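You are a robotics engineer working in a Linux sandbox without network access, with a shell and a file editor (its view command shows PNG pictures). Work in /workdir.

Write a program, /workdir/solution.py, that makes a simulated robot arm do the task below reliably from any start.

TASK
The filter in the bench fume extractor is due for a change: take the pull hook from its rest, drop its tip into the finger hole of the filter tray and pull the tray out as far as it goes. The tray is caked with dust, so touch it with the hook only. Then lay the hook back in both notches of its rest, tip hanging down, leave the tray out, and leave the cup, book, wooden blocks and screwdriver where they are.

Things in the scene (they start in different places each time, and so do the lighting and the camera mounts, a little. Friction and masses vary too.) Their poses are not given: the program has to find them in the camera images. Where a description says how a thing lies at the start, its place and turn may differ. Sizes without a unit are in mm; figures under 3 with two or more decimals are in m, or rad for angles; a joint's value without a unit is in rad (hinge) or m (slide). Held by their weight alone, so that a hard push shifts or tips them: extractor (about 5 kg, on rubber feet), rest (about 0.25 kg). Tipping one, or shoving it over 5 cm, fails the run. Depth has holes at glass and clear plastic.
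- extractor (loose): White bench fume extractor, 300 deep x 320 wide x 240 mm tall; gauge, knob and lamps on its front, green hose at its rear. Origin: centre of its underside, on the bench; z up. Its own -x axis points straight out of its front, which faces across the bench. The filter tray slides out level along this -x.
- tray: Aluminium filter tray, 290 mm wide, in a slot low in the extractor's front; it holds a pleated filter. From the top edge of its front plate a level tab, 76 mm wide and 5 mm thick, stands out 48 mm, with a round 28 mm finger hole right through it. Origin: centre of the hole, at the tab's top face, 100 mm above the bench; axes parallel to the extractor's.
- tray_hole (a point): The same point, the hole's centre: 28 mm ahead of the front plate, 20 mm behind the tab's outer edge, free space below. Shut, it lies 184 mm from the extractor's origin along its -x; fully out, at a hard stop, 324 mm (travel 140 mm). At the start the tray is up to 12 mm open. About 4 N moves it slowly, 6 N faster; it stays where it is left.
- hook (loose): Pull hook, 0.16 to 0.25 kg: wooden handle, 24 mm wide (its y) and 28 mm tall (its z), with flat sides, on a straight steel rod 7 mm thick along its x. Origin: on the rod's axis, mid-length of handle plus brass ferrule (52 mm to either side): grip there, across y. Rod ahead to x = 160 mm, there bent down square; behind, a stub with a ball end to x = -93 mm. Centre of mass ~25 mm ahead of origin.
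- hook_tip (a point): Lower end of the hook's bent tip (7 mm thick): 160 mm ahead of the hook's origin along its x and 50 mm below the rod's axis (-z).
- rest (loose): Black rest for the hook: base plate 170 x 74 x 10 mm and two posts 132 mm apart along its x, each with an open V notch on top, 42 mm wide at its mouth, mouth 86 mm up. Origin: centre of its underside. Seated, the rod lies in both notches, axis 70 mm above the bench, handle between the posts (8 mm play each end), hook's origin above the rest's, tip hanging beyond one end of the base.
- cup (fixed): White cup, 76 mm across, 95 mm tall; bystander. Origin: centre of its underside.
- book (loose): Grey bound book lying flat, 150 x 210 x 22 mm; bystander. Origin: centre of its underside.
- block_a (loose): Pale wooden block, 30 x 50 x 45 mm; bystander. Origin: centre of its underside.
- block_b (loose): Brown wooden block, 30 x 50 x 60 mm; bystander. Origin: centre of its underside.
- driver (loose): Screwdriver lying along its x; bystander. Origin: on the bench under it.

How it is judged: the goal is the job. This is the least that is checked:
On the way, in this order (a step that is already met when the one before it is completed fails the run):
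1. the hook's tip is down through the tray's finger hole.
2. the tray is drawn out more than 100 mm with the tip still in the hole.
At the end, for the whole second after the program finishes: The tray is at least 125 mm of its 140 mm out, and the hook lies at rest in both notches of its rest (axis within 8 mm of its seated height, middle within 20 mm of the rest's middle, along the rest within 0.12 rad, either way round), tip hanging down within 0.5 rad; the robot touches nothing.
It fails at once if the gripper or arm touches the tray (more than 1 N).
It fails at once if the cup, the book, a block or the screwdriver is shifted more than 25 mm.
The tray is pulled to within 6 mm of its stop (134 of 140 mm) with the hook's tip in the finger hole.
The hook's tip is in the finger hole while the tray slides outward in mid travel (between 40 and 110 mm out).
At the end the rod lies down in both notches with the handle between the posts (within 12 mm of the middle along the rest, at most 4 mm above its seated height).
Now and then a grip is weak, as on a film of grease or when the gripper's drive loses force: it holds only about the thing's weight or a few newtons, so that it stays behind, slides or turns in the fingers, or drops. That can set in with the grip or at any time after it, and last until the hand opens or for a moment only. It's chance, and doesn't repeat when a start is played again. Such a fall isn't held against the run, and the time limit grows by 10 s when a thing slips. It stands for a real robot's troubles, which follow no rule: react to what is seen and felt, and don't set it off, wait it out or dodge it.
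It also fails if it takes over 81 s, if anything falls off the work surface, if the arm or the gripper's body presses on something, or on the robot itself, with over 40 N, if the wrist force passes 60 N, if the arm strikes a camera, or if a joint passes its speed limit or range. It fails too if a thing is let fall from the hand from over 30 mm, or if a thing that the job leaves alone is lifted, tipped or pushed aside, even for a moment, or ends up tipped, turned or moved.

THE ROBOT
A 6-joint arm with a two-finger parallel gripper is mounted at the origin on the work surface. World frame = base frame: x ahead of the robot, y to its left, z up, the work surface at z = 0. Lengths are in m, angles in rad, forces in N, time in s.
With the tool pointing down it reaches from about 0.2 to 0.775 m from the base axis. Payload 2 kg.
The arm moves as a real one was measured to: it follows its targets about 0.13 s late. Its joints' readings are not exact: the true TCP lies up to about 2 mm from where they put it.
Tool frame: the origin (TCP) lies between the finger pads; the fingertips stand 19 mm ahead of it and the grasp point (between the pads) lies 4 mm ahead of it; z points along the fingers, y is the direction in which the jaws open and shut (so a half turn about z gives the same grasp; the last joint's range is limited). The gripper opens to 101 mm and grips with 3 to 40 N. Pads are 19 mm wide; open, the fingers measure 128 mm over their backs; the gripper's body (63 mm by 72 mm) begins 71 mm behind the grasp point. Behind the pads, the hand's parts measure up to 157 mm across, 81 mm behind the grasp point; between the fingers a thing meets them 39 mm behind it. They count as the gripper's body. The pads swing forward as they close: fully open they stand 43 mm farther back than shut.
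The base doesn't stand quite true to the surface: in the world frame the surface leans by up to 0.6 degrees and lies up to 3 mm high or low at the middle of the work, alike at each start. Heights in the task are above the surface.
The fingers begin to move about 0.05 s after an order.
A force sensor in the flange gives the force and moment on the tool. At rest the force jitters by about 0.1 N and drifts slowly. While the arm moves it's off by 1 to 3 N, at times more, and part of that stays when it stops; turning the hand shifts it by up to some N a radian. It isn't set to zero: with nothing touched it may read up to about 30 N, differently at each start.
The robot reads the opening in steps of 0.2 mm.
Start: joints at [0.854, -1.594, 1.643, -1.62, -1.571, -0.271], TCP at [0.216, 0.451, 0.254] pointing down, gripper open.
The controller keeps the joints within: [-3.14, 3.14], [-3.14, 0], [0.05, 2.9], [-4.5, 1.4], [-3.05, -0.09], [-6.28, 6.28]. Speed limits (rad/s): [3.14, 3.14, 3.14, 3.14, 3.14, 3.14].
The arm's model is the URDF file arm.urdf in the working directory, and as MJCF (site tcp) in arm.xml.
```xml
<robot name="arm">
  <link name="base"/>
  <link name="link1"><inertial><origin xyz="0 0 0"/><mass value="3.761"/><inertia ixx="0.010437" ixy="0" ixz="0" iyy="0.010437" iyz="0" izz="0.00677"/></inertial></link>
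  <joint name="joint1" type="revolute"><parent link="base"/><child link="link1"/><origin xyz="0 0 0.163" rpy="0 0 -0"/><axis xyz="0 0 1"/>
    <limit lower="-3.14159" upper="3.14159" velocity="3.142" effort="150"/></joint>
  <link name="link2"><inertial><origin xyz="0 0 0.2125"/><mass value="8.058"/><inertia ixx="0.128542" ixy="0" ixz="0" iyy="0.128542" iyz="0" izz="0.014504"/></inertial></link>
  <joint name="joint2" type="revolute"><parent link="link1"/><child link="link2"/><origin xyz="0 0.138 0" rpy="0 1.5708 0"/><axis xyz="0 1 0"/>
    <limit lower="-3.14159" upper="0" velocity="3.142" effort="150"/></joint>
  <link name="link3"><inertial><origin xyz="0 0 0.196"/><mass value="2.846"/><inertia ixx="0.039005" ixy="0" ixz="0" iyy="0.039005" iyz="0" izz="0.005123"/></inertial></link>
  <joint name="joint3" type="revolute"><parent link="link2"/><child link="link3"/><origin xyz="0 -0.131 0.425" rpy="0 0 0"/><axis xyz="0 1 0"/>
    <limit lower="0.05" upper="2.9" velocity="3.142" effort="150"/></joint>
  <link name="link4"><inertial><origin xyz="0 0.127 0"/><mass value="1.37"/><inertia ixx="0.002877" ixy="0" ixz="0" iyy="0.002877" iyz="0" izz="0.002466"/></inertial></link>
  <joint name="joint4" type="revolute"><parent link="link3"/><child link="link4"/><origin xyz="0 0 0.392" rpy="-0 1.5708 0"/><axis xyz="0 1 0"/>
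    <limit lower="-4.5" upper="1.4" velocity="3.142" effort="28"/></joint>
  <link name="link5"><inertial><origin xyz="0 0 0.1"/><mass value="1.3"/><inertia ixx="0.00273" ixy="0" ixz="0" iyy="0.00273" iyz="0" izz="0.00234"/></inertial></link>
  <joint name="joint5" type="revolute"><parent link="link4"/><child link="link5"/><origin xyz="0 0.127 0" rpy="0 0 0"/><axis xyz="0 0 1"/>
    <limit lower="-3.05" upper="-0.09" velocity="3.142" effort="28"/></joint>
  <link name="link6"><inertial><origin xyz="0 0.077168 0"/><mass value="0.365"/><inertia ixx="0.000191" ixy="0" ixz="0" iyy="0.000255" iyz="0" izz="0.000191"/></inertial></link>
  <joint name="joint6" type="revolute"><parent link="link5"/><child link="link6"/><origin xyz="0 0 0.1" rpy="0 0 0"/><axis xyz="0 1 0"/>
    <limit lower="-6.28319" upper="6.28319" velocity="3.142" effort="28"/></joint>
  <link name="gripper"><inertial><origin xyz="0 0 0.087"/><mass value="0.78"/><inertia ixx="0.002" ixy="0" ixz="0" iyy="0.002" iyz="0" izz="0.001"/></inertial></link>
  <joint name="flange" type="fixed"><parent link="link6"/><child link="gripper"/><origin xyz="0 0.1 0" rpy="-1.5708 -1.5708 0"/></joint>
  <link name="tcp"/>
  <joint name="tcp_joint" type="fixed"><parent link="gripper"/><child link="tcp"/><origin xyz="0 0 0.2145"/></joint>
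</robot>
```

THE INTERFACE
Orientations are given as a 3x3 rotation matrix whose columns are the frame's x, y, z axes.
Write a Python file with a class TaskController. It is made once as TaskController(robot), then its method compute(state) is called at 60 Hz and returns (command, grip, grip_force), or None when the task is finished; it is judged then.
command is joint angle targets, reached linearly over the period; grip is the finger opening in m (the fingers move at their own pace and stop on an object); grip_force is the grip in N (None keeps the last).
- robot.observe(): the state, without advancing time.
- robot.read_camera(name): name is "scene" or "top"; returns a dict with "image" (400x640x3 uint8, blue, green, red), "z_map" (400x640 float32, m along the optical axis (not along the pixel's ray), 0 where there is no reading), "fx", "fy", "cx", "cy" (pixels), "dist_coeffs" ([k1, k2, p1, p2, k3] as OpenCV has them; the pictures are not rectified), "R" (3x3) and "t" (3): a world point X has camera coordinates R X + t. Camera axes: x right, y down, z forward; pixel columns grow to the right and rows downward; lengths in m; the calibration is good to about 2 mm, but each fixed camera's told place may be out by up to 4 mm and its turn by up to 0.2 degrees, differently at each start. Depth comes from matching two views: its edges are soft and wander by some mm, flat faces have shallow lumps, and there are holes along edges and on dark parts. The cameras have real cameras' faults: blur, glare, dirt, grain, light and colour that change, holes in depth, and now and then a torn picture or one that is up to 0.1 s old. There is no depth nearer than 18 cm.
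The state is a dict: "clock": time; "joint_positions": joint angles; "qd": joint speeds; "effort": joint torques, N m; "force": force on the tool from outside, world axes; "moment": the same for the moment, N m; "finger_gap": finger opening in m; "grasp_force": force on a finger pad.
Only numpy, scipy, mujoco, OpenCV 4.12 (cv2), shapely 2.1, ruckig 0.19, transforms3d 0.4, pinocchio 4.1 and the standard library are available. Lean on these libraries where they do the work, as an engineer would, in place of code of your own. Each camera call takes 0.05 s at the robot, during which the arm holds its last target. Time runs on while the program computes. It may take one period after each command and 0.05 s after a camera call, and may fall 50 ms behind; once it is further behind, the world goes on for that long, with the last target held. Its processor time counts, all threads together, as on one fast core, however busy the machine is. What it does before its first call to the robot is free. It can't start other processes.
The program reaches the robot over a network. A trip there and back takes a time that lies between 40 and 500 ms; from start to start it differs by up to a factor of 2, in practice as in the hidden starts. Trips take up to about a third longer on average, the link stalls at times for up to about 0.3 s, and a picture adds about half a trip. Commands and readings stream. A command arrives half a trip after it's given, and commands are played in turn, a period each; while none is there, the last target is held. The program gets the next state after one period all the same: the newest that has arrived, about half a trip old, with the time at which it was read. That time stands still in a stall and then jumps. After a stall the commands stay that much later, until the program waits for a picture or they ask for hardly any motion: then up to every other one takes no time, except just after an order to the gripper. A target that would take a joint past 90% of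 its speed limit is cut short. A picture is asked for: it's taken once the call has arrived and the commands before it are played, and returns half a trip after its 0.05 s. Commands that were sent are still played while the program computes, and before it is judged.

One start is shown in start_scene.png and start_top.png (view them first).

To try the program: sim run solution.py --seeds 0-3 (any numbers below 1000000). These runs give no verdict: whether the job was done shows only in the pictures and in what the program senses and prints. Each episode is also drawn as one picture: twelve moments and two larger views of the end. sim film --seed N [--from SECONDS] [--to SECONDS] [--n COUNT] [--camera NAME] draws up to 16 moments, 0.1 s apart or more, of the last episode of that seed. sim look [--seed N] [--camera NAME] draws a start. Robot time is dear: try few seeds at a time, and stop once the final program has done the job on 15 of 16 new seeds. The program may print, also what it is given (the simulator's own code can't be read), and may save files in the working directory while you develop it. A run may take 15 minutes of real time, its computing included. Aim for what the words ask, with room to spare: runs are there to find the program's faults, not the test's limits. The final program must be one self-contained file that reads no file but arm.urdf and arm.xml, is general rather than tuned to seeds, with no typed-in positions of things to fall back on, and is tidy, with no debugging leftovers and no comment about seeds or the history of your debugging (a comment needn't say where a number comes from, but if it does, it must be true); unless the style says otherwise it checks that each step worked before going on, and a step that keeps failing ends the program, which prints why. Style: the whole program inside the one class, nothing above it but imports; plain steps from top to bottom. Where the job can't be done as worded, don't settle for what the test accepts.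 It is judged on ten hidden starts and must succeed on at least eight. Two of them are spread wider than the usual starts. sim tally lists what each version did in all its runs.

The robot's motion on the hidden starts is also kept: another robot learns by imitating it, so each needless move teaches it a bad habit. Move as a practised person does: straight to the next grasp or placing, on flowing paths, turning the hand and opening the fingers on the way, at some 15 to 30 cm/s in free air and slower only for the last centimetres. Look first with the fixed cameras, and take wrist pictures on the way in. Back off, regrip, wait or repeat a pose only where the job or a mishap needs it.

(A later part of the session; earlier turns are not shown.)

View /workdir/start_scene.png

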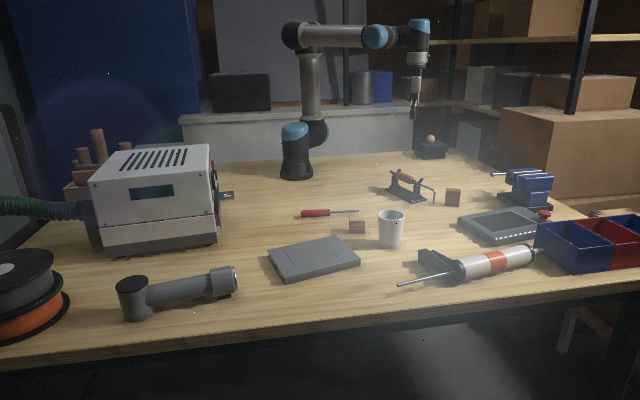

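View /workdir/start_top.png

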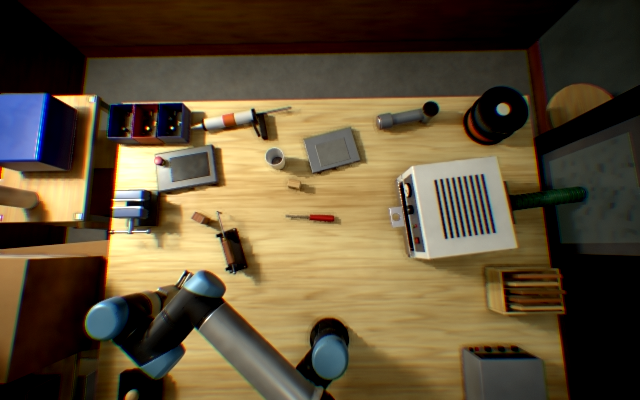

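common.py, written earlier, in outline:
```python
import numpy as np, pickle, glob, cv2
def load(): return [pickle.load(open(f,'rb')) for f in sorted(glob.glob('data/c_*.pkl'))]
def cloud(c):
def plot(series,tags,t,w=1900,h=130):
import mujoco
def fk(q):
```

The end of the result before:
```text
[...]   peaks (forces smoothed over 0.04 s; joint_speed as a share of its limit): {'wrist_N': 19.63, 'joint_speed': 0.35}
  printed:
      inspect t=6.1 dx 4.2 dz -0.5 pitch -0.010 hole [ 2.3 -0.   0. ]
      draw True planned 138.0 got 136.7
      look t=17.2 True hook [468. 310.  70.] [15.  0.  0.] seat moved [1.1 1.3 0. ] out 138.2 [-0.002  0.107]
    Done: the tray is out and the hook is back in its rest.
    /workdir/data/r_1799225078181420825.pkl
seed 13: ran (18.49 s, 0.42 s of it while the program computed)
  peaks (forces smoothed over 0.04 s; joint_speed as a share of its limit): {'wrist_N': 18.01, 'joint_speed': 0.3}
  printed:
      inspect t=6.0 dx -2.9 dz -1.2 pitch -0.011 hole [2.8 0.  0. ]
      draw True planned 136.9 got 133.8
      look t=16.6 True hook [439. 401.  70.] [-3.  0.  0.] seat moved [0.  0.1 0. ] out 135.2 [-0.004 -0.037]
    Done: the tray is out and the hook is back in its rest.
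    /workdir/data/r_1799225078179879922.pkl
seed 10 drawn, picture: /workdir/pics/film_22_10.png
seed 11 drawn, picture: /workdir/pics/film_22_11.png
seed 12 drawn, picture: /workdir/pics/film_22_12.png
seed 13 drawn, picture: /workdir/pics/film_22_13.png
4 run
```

View /workdir/pics/film_22_10.png

```bash
cd /workdir; cat > vr.py <<'E'
from common import *
import sys
fs=sorted(glob.glob('data/r_*'))[-int(sys.argv[1]):] if len(sys.argv[1])<3 else sys.argv[1:]
ims=[]
for f in fs:
    L=pickle.load(open(f,'rb'))['log']; t=np.arange(len(L))/60; T=np.array([fk(l[1]['joint_positions']) for l in L]); C=np.array([fk(l[2]) for l in L])
    M=np.einsum('nij,ni->nj',T[:,:3,:3],np.array([l[1]['moment'] for l in L])); F=np.einsum('nij,ni->nj',T[:,:3,:3],np.array([l[1]['force'] for l in L]))
    ims.append(plot([('cmd speed',np.linalg.norm(np.gradient(C[:,:3,3],axis=0),axis=1)*60),('M',np.clip(M-M[0],-2.5,2.5)),('F',F-F[0]),('gap,gf',[[min(l[1]['finger_gap']*1e3,40),l[1]['grasp_force']] for l in L])],[l[0] for l in L],t,h=115))
cv2.imwrite('a.png',np.vstack(ims))
E
python3 vr.py 4
```

View /workdir/a.png

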